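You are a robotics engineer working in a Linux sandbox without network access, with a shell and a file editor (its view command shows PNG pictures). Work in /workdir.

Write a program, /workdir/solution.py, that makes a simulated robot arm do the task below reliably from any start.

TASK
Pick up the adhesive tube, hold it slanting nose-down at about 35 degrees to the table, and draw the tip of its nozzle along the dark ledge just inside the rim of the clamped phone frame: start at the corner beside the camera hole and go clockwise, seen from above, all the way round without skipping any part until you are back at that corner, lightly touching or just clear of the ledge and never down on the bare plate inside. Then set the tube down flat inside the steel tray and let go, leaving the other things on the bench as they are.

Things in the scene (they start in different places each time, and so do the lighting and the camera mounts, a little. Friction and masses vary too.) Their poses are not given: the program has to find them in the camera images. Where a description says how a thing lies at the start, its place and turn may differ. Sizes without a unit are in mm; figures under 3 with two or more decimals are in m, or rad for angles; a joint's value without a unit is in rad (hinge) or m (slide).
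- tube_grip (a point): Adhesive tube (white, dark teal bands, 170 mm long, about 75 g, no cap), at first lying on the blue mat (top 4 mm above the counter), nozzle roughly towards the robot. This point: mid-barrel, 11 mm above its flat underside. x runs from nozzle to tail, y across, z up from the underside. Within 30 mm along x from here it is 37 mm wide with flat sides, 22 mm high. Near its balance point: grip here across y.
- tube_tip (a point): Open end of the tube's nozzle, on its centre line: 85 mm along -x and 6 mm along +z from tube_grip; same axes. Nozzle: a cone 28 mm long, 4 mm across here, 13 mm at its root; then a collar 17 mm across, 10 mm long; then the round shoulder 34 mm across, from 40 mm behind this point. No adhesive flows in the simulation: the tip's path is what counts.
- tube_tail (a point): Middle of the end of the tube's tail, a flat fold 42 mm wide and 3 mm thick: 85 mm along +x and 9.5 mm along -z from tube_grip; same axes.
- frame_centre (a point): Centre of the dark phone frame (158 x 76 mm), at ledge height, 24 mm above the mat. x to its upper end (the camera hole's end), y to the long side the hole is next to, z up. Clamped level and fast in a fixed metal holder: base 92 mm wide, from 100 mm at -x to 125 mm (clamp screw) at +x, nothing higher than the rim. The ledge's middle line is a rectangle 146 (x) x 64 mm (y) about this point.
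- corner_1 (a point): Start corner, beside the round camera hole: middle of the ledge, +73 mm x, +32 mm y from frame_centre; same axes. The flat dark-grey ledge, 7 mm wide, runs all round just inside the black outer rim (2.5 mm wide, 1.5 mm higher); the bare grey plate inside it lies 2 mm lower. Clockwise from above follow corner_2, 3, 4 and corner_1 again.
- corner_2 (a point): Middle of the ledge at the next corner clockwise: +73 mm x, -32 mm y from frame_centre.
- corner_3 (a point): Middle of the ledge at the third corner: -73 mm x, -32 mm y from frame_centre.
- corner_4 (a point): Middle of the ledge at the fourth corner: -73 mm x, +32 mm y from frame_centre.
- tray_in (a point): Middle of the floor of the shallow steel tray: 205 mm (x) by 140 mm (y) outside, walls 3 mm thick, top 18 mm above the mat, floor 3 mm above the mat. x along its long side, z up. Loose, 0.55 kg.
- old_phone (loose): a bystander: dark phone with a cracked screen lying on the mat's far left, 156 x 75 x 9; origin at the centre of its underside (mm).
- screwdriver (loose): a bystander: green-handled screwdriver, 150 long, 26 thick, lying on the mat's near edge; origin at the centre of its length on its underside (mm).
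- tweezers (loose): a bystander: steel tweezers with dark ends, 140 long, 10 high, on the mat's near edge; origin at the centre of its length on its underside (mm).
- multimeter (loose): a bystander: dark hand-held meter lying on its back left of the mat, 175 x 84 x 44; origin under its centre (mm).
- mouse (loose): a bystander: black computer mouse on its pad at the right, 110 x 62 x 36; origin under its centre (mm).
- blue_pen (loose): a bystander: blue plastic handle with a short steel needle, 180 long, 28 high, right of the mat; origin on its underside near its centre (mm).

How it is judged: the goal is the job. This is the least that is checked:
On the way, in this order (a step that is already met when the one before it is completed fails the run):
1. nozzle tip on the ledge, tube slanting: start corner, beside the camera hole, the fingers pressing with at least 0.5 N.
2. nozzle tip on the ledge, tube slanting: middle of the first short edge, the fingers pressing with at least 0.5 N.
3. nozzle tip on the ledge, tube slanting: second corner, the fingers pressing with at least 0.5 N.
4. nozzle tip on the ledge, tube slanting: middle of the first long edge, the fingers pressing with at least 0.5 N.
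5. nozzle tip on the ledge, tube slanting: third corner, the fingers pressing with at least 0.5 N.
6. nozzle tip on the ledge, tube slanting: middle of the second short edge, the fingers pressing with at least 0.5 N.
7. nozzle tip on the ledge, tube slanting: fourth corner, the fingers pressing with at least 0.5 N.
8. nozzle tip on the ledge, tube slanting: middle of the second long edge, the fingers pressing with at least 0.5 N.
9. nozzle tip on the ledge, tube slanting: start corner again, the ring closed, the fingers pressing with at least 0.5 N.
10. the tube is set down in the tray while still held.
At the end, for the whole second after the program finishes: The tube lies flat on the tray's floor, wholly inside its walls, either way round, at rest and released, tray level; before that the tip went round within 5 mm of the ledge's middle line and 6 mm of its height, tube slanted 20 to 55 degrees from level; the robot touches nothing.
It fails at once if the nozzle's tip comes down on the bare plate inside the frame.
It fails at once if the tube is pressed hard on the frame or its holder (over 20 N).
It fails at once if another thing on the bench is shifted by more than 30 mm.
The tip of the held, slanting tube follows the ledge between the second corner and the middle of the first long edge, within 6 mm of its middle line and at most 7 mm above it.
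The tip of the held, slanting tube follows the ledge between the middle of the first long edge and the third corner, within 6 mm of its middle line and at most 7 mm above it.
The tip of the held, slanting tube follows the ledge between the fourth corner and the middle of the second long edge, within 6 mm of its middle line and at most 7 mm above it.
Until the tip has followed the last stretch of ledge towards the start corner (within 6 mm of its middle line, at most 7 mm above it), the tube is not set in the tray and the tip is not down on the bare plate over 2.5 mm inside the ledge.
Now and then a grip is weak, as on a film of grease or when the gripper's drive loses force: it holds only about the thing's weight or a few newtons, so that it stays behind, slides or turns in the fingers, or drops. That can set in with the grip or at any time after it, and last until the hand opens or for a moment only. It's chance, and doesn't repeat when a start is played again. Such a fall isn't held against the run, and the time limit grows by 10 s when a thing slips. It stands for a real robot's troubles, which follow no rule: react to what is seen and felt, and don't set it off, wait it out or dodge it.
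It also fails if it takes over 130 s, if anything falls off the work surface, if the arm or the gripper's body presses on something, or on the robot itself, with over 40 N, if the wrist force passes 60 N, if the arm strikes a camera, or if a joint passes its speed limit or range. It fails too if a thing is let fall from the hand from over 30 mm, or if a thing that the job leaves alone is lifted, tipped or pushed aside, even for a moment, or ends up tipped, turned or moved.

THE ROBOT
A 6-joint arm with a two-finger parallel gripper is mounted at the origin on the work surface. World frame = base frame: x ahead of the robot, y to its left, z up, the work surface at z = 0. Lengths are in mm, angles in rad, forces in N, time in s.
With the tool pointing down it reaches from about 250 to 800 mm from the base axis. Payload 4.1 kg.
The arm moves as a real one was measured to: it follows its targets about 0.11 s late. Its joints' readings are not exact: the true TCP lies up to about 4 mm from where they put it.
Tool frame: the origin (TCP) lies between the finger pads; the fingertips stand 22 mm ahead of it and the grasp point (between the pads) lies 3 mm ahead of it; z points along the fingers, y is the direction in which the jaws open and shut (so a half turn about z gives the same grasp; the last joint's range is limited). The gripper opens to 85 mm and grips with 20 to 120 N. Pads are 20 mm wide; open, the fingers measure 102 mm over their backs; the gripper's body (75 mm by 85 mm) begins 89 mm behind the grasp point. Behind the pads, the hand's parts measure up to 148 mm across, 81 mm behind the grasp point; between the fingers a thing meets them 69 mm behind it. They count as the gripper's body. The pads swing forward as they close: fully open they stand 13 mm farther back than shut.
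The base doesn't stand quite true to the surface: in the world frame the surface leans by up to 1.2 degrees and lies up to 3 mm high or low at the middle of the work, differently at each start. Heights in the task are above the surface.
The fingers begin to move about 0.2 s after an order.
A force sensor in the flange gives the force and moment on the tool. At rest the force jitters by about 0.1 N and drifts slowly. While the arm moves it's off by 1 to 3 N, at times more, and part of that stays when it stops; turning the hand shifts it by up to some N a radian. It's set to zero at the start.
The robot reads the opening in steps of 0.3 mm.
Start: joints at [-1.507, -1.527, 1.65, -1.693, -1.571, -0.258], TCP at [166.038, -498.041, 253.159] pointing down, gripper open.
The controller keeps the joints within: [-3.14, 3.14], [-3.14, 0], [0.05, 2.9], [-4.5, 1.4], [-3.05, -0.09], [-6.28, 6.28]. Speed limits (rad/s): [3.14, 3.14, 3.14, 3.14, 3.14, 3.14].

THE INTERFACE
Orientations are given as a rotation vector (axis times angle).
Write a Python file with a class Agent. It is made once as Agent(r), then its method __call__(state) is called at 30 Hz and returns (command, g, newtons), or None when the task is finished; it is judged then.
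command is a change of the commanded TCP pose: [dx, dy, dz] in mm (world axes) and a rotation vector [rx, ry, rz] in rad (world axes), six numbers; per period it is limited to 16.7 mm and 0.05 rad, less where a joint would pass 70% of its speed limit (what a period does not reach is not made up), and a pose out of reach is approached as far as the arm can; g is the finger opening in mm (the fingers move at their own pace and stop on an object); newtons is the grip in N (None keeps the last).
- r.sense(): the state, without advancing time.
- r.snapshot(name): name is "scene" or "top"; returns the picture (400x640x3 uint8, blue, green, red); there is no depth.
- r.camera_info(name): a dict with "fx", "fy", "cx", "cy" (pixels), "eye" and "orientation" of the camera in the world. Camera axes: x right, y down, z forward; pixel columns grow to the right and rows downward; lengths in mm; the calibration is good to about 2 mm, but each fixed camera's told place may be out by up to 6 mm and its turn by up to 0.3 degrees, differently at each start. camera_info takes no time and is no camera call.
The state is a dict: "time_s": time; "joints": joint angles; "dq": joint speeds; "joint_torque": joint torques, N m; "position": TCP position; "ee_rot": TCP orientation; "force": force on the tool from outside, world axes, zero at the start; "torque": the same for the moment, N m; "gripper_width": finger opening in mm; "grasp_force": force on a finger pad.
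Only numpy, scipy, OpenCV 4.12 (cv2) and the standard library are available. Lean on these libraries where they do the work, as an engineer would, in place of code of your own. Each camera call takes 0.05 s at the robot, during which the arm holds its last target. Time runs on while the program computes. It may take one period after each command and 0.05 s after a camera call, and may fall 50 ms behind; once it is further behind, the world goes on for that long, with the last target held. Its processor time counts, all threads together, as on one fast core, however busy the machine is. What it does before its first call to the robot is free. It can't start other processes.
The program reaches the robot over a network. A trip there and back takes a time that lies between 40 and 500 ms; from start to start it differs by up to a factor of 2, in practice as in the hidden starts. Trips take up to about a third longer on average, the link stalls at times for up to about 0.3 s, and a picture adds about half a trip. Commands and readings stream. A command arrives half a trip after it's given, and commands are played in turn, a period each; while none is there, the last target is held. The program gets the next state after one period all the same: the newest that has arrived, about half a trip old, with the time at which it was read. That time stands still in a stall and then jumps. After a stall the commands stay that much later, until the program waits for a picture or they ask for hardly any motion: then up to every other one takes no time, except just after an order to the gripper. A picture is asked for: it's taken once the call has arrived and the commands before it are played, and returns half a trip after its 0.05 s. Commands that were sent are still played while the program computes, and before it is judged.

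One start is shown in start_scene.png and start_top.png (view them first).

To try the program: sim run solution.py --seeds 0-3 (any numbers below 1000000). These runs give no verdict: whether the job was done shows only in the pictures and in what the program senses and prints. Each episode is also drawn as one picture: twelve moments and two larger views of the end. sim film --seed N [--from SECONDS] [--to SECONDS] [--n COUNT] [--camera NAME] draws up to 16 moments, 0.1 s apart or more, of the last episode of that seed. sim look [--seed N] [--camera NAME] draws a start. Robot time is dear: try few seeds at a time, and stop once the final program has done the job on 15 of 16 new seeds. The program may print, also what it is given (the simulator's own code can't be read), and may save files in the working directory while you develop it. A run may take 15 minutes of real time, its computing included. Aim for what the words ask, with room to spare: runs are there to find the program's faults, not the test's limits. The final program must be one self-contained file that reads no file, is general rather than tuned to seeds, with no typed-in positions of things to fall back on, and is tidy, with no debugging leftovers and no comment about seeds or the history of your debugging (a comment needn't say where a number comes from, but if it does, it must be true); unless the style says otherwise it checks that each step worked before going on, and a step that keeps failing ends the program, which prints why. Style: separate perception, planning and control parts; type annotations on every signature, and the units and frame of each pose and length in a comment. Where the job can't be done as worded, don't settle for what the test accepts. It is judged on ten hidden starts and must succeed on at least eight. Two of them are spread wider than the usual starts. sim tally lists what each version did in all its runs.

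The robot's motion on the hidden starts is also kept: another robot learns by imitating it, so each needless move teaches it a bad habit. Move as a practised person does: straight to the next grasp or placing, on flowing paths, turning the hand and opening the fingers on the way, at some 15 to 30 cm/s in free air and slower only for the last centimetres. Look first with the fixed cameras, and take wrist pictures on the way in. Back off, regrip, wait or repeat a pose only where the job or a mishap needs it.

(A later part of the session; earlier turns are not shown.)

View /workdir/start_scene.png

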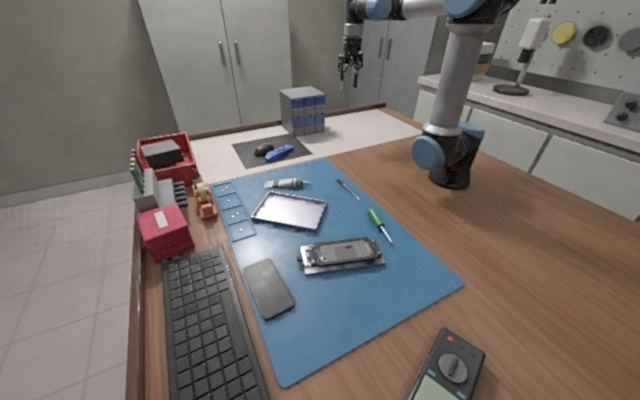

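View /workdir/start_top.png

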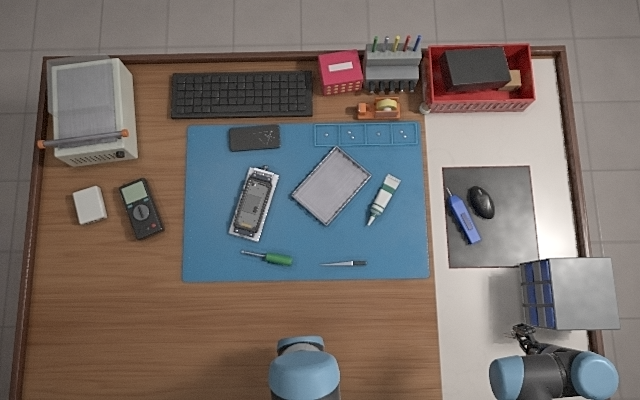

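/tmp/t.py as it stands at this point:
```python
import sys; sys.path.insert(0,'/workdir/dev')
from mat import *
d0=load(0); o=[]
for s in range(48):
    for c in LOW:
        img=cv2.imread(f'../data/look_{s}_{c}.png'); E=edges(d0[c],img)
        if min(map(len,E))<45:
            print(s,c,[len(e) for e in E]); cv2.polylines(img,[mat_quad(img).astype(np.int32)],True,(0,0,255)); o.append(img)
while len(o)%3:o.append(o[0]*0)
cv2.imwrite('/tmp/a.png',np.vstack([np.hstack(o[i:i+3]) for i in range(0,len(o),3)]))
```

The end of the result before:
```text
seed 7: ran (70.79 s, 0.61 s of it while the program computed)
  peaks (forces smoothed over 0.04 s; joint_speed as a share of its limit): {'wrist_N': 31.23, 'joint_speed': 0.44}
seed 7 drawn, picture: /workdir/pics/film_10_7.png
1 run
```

View /workdir/pics/film_10_7.png

```bash
cd /workdir/dev; python3 -c "import matplotlib; print(matplotlib.__version__)"; cat > /tmp/t.py <<'E'
import pickle,cv2,numpy as np
d=pickle.load(open('/workdir/data/exp1.pkl','rb')); P=d['pics']
z=lambda a,f:cv2.resize(a,None,fx=f,fy=f,interpolation=cv2.INTER_CUBIC)
n=['pre','closed','lifted','h20','h10','h0','c4','touch']
t=[z(P[k][0][0][110:260,180:330],3) for k in n]; s=[z(P[k][0][1][140:290,270:420],3) for k in n]
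cv2.imwrite('/tmp/a.png',np.vstack([np.hstack(t[:4]),np.hstack(s[:4]),np.hstack(t[4:]),np.hstack(s[4:])]))
s=[z(P[f'show{k}'][0][0][70:330,170:470],3) for k in range(4)]
cv2.imwrite('/tmp/b.png',np.vstack([np.hstack(s[:2]),np.hstack(s[2:])]))
np.set_printoptions(suppress=True,precision=2,linewidth=170)
for i,(tag,st,p,R,g) in enumerate(d['log']):
    if (tag in('close','open') and i%3==0) or i%8==0 and tag in ('lift','trace','tip','set','mat','tipup','down'): print(tag,round(st['time_s'],2),p,st['position'],st['force'],st['torque']*100,round(st['gripper_width'],1),round(st['grasp_force'],1))
E
python3 /tmp/t.py
```

View /tmp/a.png

View /tmp/b.png

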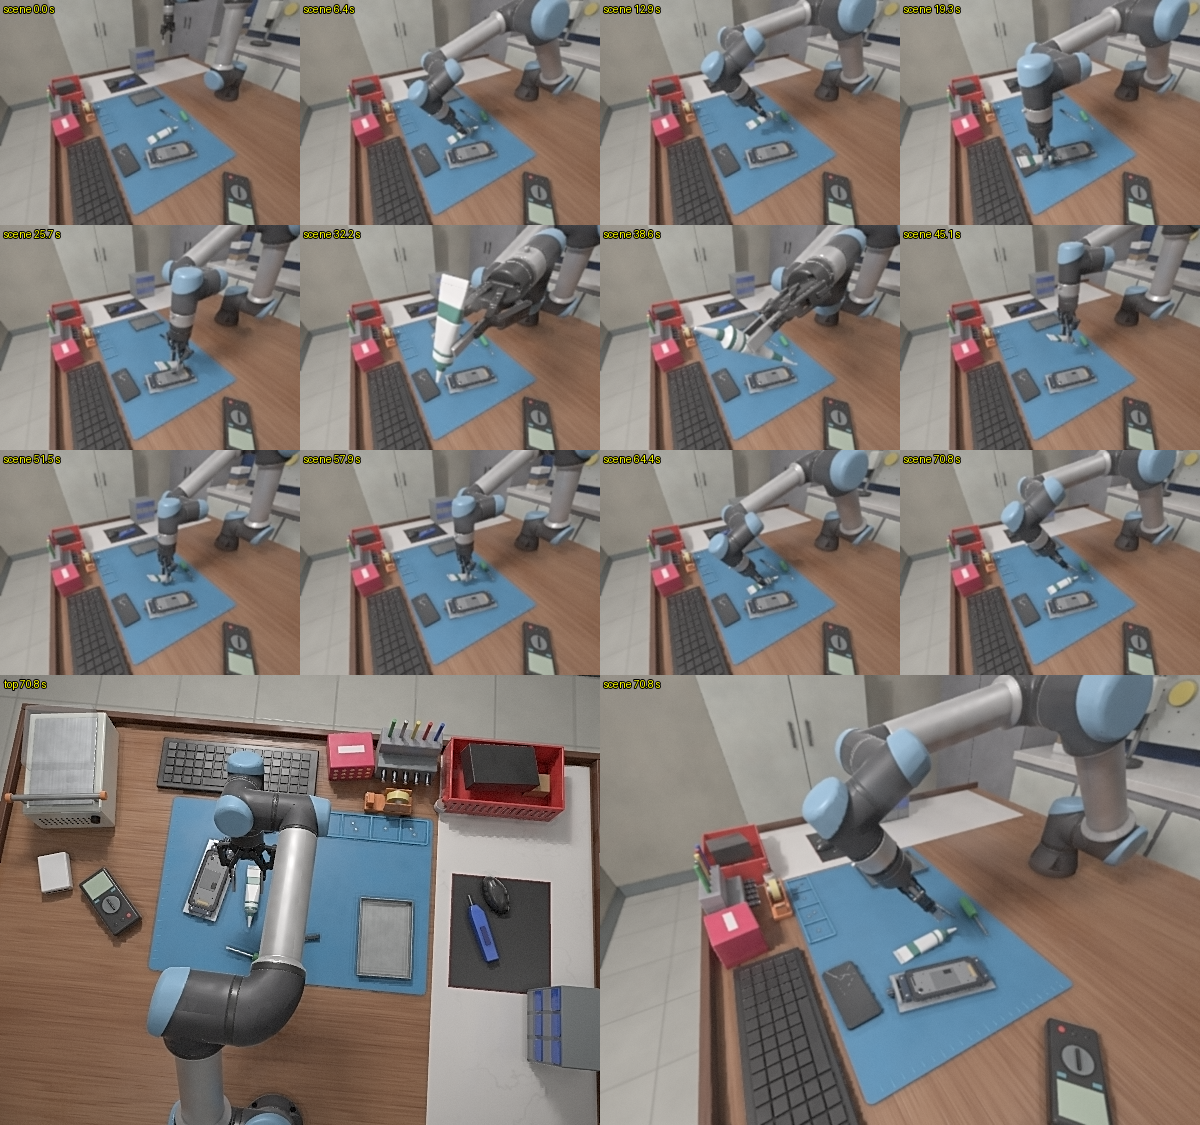

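```text
down 5.99 [566.6  108.37  41.87] [566.54 108.39  51.73] [-1.31  0.78 -0.07] [  3.   -98.1   -1.15] 65.1 0.0
down 6.26 [566.6  108.37  37.64] [566.56 108.37  42.4 ] [-1.14  1.59  0.3 ] [  1.99 -94.34  -1.18] 65.1 0.0
down 6.51 [566.6  108.37  33.04] [566.62 108.37  40.56] [-1.59  1.05  1.  ] [  2.76 -92.76  -0.96] 65.1 0.0
down 6.78 [566.6  108.37  32.31] [566.6  108.39  35.41] [-1.3   0.85  0.03] [  1.51 -94.31  -0.67] 65.1 0.0
down 7.07 [566.6  108.37  32.31] [566.58 108.38  32.39] [-1.63  0.59  0.3 ] [  1.38 -93.86   0.4 ] 65.1 0.0
close 8.13 [566.6  108.37  32.31] [566.58 108.38  32.31] [-1.28  0.62  0.76] [  1.14 -92.72  -0.94] 65.1 0.0
close 8.25 [566.6  108.37  32.31] [566.6  108.38  32.31] [-1.37  0.8   0.33] [  1.34 -93.92  -0.52] 65.1 0.0
close 8.33 [566.6  108.37  32.31] [566.6  108.38  32.31] [-1.34  0.64  0.59] [  1.33 -92.93  -0.64] 65.1 0.0
close 8.46 [566.6  108.37  32.31] [566.61 108.37  32.32] [-1.16  0.58  0.52] [  1.56 -93.06  -0.44] 65.1 0.0
close 8.56 [566.6  108.37  32.31] [566.6  108.37  32.32] [-1.12  0.6   0.53] [  1.74 -93.29  -1.38] 65.1 0.0
close 8.64 [566.6  108.37  32.31] [566.61 108.38  32.32] [-1.3   0.82  0.08] [  1.46 -93.87  -1.03] 57.9 0.0
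close 8.74 [566.6  108.37  32.31] [566.59 108.37  32.3 ] [-1.29  0.77  0.1 ] [  1.33 -94.25  -0.37] 42.9 0.0
close 8.82 [566.6  108.37  32.31] [566.75 108.35  32.69] [-0.56  1.02  1.22] [ -1.14 -89.93   2.5 ] 34.1 41.7
close 8.93 [566.6  108.37  32.31] [566.77 108.36  32.66] [-0.32  1.11  4.6 ] [  5.4  -33.6    0.29] 34.1 42.1
close 9.04 [566.6  108.37  32.31] [566.77 108.36  32.68] [-0.54  1.2   4.74] [  5.82 -33.56   0.74] 34.1 42.1
close 9.14 [566.6  108.37  32.31] [566.77 108.35  32.68] [-0.25  1.29  4.45] [  5.91 -33.61   1.02] 34.1 42.1
close 9.18 [566.6  108.37  32.31] [566.76 108.37  32.66] [-0.26  1.26  4.15] [  5.03 -33.85   0.42] 34.1 42.1
close 9.31 [566.6  108.37  32.31] [566.77 108.36  32.67] [-0.54  1.08  4.29] [  5.99 -32.6    0.67] 34.1 42.1
close 9.46 [566.6  108.37  32.31] [566.76 108.36  32.66] [-0.35  1.11  4.27] [  5.28 -34.2    1.08] 34.1 42.1
close 9.56 [566.6  108.37  32.31] [566.77 108.38  32.68] [-0.43  1.09  4.32] [  5.8  -33.19   1.13] 34.1 42.1
lift 10.58 [566.6  108.37  32.36] [566.77 108.36  32.67] [-0.59  1.41  4.24] [  5.67 -33.34   0.45] 34.1 42.1
lift 10.82 [566.6  108.37  58.56] [566.77 108.37  32.69] [-0.48  1.32  4.2 ] [  5.53 -32.82   0.85] 34.1 42.1
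lift 11.12 [566.6  108.37 118.52] [566.34 108.38  41.28] [-1.34  1.91 -3.43] [   1.19 -121.04   -1.28] 34.1 41.6
lift 11.37 [566.6  108.37 132.31] [566.76 108.37  91.66] [-1.94  1.83 -1.77] [   0.96 -106.41   -0.95] 34.1 41.6
lift 11.64 [566.6  108.37 132.31] [566.84 108.37 128.4 ] [-1.01  1.56  1.33] [  2.79 -99.97  -1.19] 34.1 41.6
trace 19.72 [737.72 235.19 109.88] [737.93 236.37 109.77] [-2.45  0.5  -1.08] [1.93 5.62 3.19] 34.1 41.6
trace 19.97 [735.31 224.3  109.74] [737.93 236.35 109.77] [-2.62  0.52 -1.1 ] [2.14 5.21 2.94] 34.1 41.6
trace 20.25 [732.71 212.58 109.58] [736.67 230.91 109.63] [-1.52  1.98 -1.22] [3.76 5.08 3.09] 34.1 41.6
trace 20.52 [730.12 200.87 109.43] [734.14 219.31 109.55] [-2.36  0.91 -0.39] [2.43 4.87 2.78] 34.1 41.6
trace 20.77 [727.52 189.15 109.28] [731.62 207.94 109.36] [-2.41  1.2  -0.31] [3.93 5.94 4.  ] 34.1 41.6
trace 21.04 [724.94 177.49 109.13] [729.05 196.23 109.27] [-2.97  0.61 -1.75] [1.92 8.75 3.65] 34.1 41.6
trace 21.32 [724.12 173.9  109.08] [726.29 183.79 109.1 ] [-2.06  1.82 -0.66] [4.1  4.76 3.25] 34.1 41.6
trace 21.58 [716.46 175.6  109.1 ] [724.29 174.65 108.98] [-2.16  1.26 -1.47] [-0.49  6.24  3.55] 34.1 41.6
trace 21.85 [704.74 178.19 109.14] [721.1  174.54 108.91] [-1.6   1.26 -0.32] [2.44 1.51 2.91] 34.1 41.6
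trace 22.02 [693.02 180.79 109.17] [716.16 175.64 108.99] [-2.16  1.09 -0.72] [1.4  2.83 2.48] 34.1 41.6
trace 22.35 [681.31 183.38 109.2 ] [702.76 178.65 109.04] [-1.83  0.94 -0.19] [3.01 3.1  2.5 ] 34.1 41.6
trace 22.64 [669.59 185.98 109.24] [690.88 181.25 109.04] [-1.06  1.71 -1.  ] [4.39 4.12 2.58] 34.1 41.6
trace 22.91 [657.88 188.57 109.27] [679.17 183.85 109.08] [-2.39  1.43 -0.25] [1.82 4.85 2.1 ] 34.1 41.6
trace 23.18 [646.16 191.17 109.3 ] [667.47 186.45 109.14] [-2.01  1.76 -0.71] [4.06 4.1  2.77] 34.1 41.6
trace 23.41 [634.44 193.76 109.33] [657.21 188.71 109.16] [-2.53  1.18 -1.51] [3.47 7.43 3.82] 34.1 41.6
trace 23.71 [622.73 196.35 109.37] [644.03 191.63 109.21] [-1.23  0.85 -1.01] [2.14 3.93 2.14] 34.1 41.6
trace 23.98 [611.01 198.95 109.4 ] [632.3  194.22 109.22] [-2.33  1.24 -1.25] [2.58 6.19 3.12] 34.1 41.6
trace 24.25 [599.29 201.54 109.43] [620.23 196.9  109.29] [-2.59  0.94 -0.71] [2.09 7.88 3.44] 34.1 41.6
trace 24.52 [587.58 204.14 109.47] [608.15 199.57 109.32] [-2.38  0.17 -0.69] [2.51 5.43 2.7 ] 34.1 41.6
trace 24.77 [581.6  205.46 109.48] [597.16 202.   109.34] [-2.04  1.38 -0.15] [3.96 4.4  2.22] 34.1 41.6
trace 25.04 [582.98 211.69 109.56] [585.59 204.57 109.37] [-3.5   0.57 -1.56] [ 1.98 10.51  3.25] 34.1 41.6
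trace 25.32 [585.57 223.4  109.72] [581.76 206.28 109.43] [-2.16  1.33 -0.37] [-0.07  5.92  3.16] 34.1 41.6
trace 25.57 [588.17 235.12 109.87] [583.72 215.22 109.52] [-2.12  0.58  0.32] [2.37 4.72 2.28] 34.1 41.6
trace 25.86 [590.76 246.83 110.02] [586.46 227.67 109.68] [-2.4   0.77 -1.18] [1.   5.01 1.91] 34.1 41.6
trace 26.07 [593.36 258.55 110.17] [588.49 236.83 109.8 ] [-2.38  1.42 -1.26] [3.2  4.65 2.82] 34.1 41.6
trace 26.35 [595.39 267.73 110.29] [591.25 249.26 109.97] [-2.43  0.94 -0.15] [2.82 5.52 3.97] 34.1 41.6
trace 26.65 [595.44 267.94 110.29] [594.14 262.41 110.1 ] [-1.67  0.11 -0.43] [1.3  4.84 1.79] 34.1 41.6
tip 47.86 [559.8  107.75  74.11] [559.74 107.75  74.15] [-2.49  1.05 -1.06] [0.15 6.87 2.91] 34.1 41.6
tip 48.17 [559.8  107.75  73.42] [559.73 107.76  74.12] [-2.53  1.22 -1.56] [-0.19  6.2   3.56] 34.1 41.6
tip 48.42 [559.8  107.75  72.62] [559.74 107.76  73.75] [-2.37  0.99 -1.19] [0.44 5.75 3.03] 34.1 41.6
tip 48.72 [559.8  107.75  71.82] [559.73 107.76  72.88] [-1.9   1.47 -0.88] [0.26 5.93 3.27] 34.1 41.6
tip 48.95 [559.8  107.75  71.02] [559.72 107.76  72.16] [-2.05  1.21 -0.57] [0.9  4.76 3.13] 34.1 41.6
tip 49.23 [559.8  107.75  70.22] [559.73 107.75  71.31] [-2.1  1.4 -1. ] [0.83 4.78 3.55] 34.1 41.6
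tip 49.51 [559.8  107.75  69.42] [559.72 107.76  70.52] [-2.29  1.07 -0.82] [0.79 5.21 3.66] 34.1 41.6
tip 49.77 [559.8  107.75  68.62] [559.72 107.78  69.85] [-1.36  1.16 -0.32] [1.05 2.28 2.14] 34.1 41.6
tip 50.02 [559.8  107.75  67.82] [559.72 107.75  69.1 ] [-1.86  0.13 -0.45] [-1.46  3.94  1.43] 34.1 41.6
tip 50.31 [559.8  107.75  67.02] [559.72 107.76  68.27] [-2.23  0.81  0.24] [-0.52  4.18  3.03] 34.1 41.6
tip 50.55 [559.8  107.75  66.22] [559.72 107.76  67.53] [-1.95  1.11 -0.36] [-0.38  4.72  2.19] 34.1 41.6
tip 50.85 [559.8  107.75  65.42] [559.72 107.76  66.64] [-2.92  0.78 -0.15] [0.99 6.65 3.75] 34.1 41.6
tip 51.11 [559.8  107.75  64.62] [559.72 107.76  65.86] [-2.36  1.2  -0.19] [0.1  5.24 2.73] 34.1 41.6
tip 51.38 [559.8  107.75  63.82] [559.72 107.78  65.03] [-2.9   0.93 -0.3 ] [0.24 6.06 3.24] 34.1 41.6
tip 51.65 [559.8  107.75  63.02] [559.77 107.76  64.29] [-1.87  1.38  0.72] [3.32 3.55 3.44] 34.1 41.6
tip 51.91 [559.8  107.75  62.22] [559.9  107.75  63.67] [-1.63  0.89  2.73] [3.29 1.71 2.66] 34.1 41.7
tip 52.18 [559.8  107.75  61.42] [560.06 107.74  63.04] [-1.31  0.66  3.67] [ 3.43 -0.55  2.62] 34.1 41.8
tip 52.43 [559.8  107.75  61.12] [560.2  107.73  62.46] [-1.41  0.16  6.23] [4.86 0.02 2.04] 34.1 42.0
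tip 52.71 [559.8  107.75  61.12] [560.36 107.72  61.88] [-1.05  1.11  7.32] [ 6.4  -0.39  1.57] 34.1 42.1
tip 52.93 [559.8  107.75  61.12] [560.36 107.72  61.81] [-0.93  1.05  7.39] [5.72 0.89 2.27] 34.1 42.1
tipup 54.23 [559.8  107.75  61.34] [560.36 107.73  61.81] [-1.1   1.14  7.47] [6.45 0.96 2.33] 34.1 42.1
tipup 54.51 [559.8  107.75  63.45] [560.36 107.72  61.82] [-1.4   1.23  7.27] [6.57 2.21 2.1 ] 34.1 42.1
tipup 54.73 [559.8  107.75  66.12] [560.15 107.73  62.33] [-2.18  0.73  4.72] [ 2.17 25.91  3.81] 34.1 42.1
tipup 55.03 [559.8  107.75  68.79] [559.74 107.76  64.64] [-2.45  0.78 -1.84] [-1.33  7.03  3.16] 34.1 41.7
tipup 55.3 [559.8  107.75  71.45] [559.71 107.77  66.52] [-1.91  0.75 -0.94] [-0.24  5.63  3.87] 34.1 41.6
tipup 55.54 [559.8  107.75  73.8 ] [559.73 107.76  68.92] [-1.87  1.65 -0.89] [1.   5.16 3.04] 34.1 41.7
tipup 55.84 [559.8  107.75  74.22] [559.74 107.75  71.93] [-2.59  0.57 -1.2 ] [-0.87  6.47  4.03] 34.1 41.6
tipup 56.09 [559.8  107.75  74.22] [559.73 107.75  73.86] [-2.63  1.38 -1.52] [0.39 6.96 3.38] 34.1 41.7
tipup 57.34 [559.81 107.75  74.22] [559.72 107.76  74.13] [-2.58  0.91 -1.13] [0.35 6.36 3.92] 34.1 41.6
tipup 57.57 [561.3  107.89  73.8 ] [559.71 107.78  74.11] [-2.7   1.14 -1.75] [-0.57  7.64  3.39] 34.1 41.6
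tipup 57.88 [564.25 108.16  72.97] [560.19 107.84  73.96] [-3.37  0.85 -1.44] [-1.47  6.74  3.99] 34.1 41.6
tipup 58.14 [566.44 108.36  72.35] [563.08 108.04  73.21] [-1.71  1.36 -1.37] [ -1.1  -46.71   1.27] 34.1 41.6
tipup 58.4 [566.6  108.37  71.91] [565.92 108.22  72.29] [-0.72  0.76 -1.49] [  0.54 -98.74   0.21] 34.1 41.6
tipup 58.63 [566.6  108.37  58.96] [566.69 108.33  71.88] [-0.87  0.46 -1.45] [  -0.79 -112.59   -0.75] 34.1 41.6
tipup 58.94 [566.6  108.37  40.89] [566.68 108.38  68.9 ] [-2.16  2.13 -0.49] [   3.1  -103.01   -1.42] 34.1 41.6
tipup 59.19 [566.6  108.37  38.31] [566.62 108.39  52.52] [-1.42  0.5  -0.71] [   0.82 -109.54   -0.96] 34.1 41.6
tipup 59.44 [566.6  108.37  38.31] [566.5  108.38  39.44] [-1.15  1.   -1.08] [   2.84 -112.08   -1.23] 34.1 41.6
tipup 59.7 [566.6  108.37  38.31] [566.58 108.39  38.25] [-1.08  1.22 -0.64] [   3.23 -109.84   -1.35] 34.1 41.6
set 60.01 [566.6  108.37  38.31] [566.58 108.38  38.25] [-1.24  1.42 -0.21] [   2.64 -110.7    -1.2 ] 34.1 41.6
set 60.23 [566.6  108.37  37.91] [566.59 108.38  38.25] [-0.83  1.32 -0.6 ] [   3.23 -109.2    -2.2 ] 34.1 41.6
set 60.48 [566.6  108.37  37.11] [566.59 108.38  38.19] [-1.38  1.5  -0.56] [   2.63 -109.42   -2.03] 34.1 41.6
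set 60.81 [566.6  108.37  36.31] [566.58 108.37  37.5 ] [-1.5   0.75 -1.11] [   1.8  -109.71   -1.2 ] 34.1 41.6
set 61.02 [566.6  108.37  35.51] [566.58 108.39  37.22] [-1.24  0.83 -1.14] [   0.7  -110.06   -1.89] 34.1 41.6
set 61.27 [566.6  108.37  34.71] [566.57 108.39  36.47] [-2.03  0.41 -1.32] [   0.59 -108.66   -0.38] 34.1 41.6
set 61.57 [566.6  108.37  33.91] [566.59 108.39  35.59] [-0.91  0.73 -0.75] [   1.55 -110.37   -1.44] 34.1 41.6
set 61.84 [566.6  108.37  33.11] [566.6  108.37  34.75] [-1.04  0.98 -1.44] [   1.36 -109.41   -0.86] 34.1 41.6
set 62.13 [566.6  108.37  32.31] [566.58 108.39  33.87] [-0.86  0.9  -1.04] [   2.04 -110.76   -2.14] 34.1 41.6
set 62.36 [566.6  108.37  31.51] [566.58 108.37  33.21] [-1.27  0.69 -1.2 ] [   1.31 -110.35   -0.95] 34.1 41.6
set 62.67 [566.6  108.37  30.71] [566.59 108.38  32.62] [-1.08  0.9   6.42] [ 5.66 26.52 -0.9 ] 34.1 42.1
set 62.94 [566.6  108.37  30.11] [566.62 108.37  32.5 ] [-1.95  0.4  16.09] [  6.3  205.97  -0.24] 34.1 42.8
set 63.15 [566.6  108.37  30.11] [566.64 108.37  32.32] [-2.5   0.64 28.02] [  9.53 430.46  -1.88] 34.1 43.7
set 63.48 [566.6  108.37  30.11] [566.66 108.36  32.27] [-3.41  0.42 31.3 ] [  8.1  495.7   -0.78] 34.1 43.9
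open 63.68 [566.6  108.37  30.11] [566.67 108.36  32.29] [-3.26  0.46 31.3 ] [  8.87 495.52  -1.78] 34.1 43.9
open 63.77 [566.6  108.37  30.11] [566.67 108.36  32.26] [-3.2   0.52 31.33] [  9.69 495.81  -0.66] 34.1 43.9
open 63.92 [566.6  108.37  30.11] [566.67 108.36  32.27] [-3.13  0.77 31.46] [  8.59 495.92  -0.76] 34.1 43.9
open 64.03 [566.6  108.37  30.11] [566.68 108.36  32.28] [-3.57  0.76 31.25] [  8.21 495.65  -1.39] 34.1 43.9
open 64.12 [566.6  108.37  30.11] [566.67 108.35  32.28] [-3.21  0.54 31.17] [  8.8  495.56  -1.35] 34.1 43.9
open 64.22 [566.6  108.37  30.11] [566.68 108.36  31.96] [-0.13  0.81  0.3 ] [   1.04 -108.36   -1.02] 37.6 0.0
open 64.34 [566.6  108.37  30.11] [566.61 108.37  30.26] [-1.85  0.59 -0.14] [ -0.12 -92.96   0.21] 55.1 0.0
open 64.4 [566.6  108.37  30.11] [566.61 108.37  30.15] [-1.48  0.38 -0.47] [  0.19 -93.17  -0.63] 59.8 0.0
open 64.53 [566.6  108.37  30.11] [566.59 108.37  30.1 ] [-1.57  0.65  0.09] [  0.42 -93.4   -0.45] 60.1 0.0
open 64.6 [566.6  108.37  30.11] [566.59 108.38  30.11] [-1.6   0.63  0.01] [  0.59 -93.37  -0.4 ] 60.1 0.0
open 64.73 [566.6  108.37  30.11] [566.59 108.39  30.1 ] [-1.3   0.3  -0.11] [  0.36 -92.94  -0.37] 60.1 0.0
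open 64.83 [566.6  108.37  30.11] [566.6  108.37  30.11] [-1.53  0.67 -0.3 ] [  0.43 -92.41   0.13] 60.1 0.0
mat 65.03 [566.6  108.37  30.  ] [566.59 108.39  30.11] [-1.74  0.49  0.19] [  0.95 -93.66  -0.4 ] 60.1 0.0
mat 65.33 [566.6  108.37  29.31] [566.59 108.38  30.08] [-1.34  0.75  0.17] [  0.73 -93.95  -0.7 ] 60.1 0.0
mat 65.61 [566.6  108.37  28.51] [566.6  108.39  29.65] [-1.63  0.09  0.17] [  0.14 -92.96  -0.39] 60.1 0.0
mat 65.88 [566.6  108.37  27.71] [566.6  108.37  28.85] [-1.77  1.03 -0.29] [  0.73 -93.    -0.39] 60.1 0.0
mat 66.13 [566.6  108.37  26.91] [566.6  108.37  28.1 ] [-1.78  0.77 -0.37] [  0.67 -93.17  -0.42] 60.1 0.0
mat 66.38 [566.6  108.37  26.11] [566.6  108.37  27.34] [-1.68  0.96 -0.23] [  0.92 -92.73  -0.06] 60.1 0.0
mat 66.67 [566.6  108.37  25.31] [566.59 108.38  26.42] [-1.95  0.87 -0.29] [  0.39 -92.81  -0.27] 60.1 0.0
mat 66.93 [566.6  108.37  24.51] [566.6  108.38  25.72] [-1.77  0.75  1.39] [  6.19 -69.59   0.08] 60.1 0.7
mat 67.21 [566.6  108.37  23.71] [566.61 108.4   25.38] [-2.42  0.71  7.26] [15.19 43.59  1.47] 60.1 3.7
mat 67.44 [566.6  108.37  23.61] [566.65 108.39  25.15] [-3.24  0.59 15.03] [ 20.36 188.44   2.76] 60.1 7.6
mat 67.74 [566.6  108.37  23.61] [566.67 108.39  25.  ] [-3.92  0.09 20.14] [ 22.57 282.13   3.65] 60.1 10.0
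mat 68.01 [566.6  108.37  23.61] [566.66 108.4   24.99] [-3.7   0.47 19.76] [ 22.8  282.27   3.71] 60.1 10.0
Traceback (most recent call last):
  File "<string>", line 1, in <module>
    import matplotlib; print(matplotlib.__version__)
    ^^^^^^^^^^^^^^^^^
ModuleNotFoundError: No module named 'matplotlib'
```

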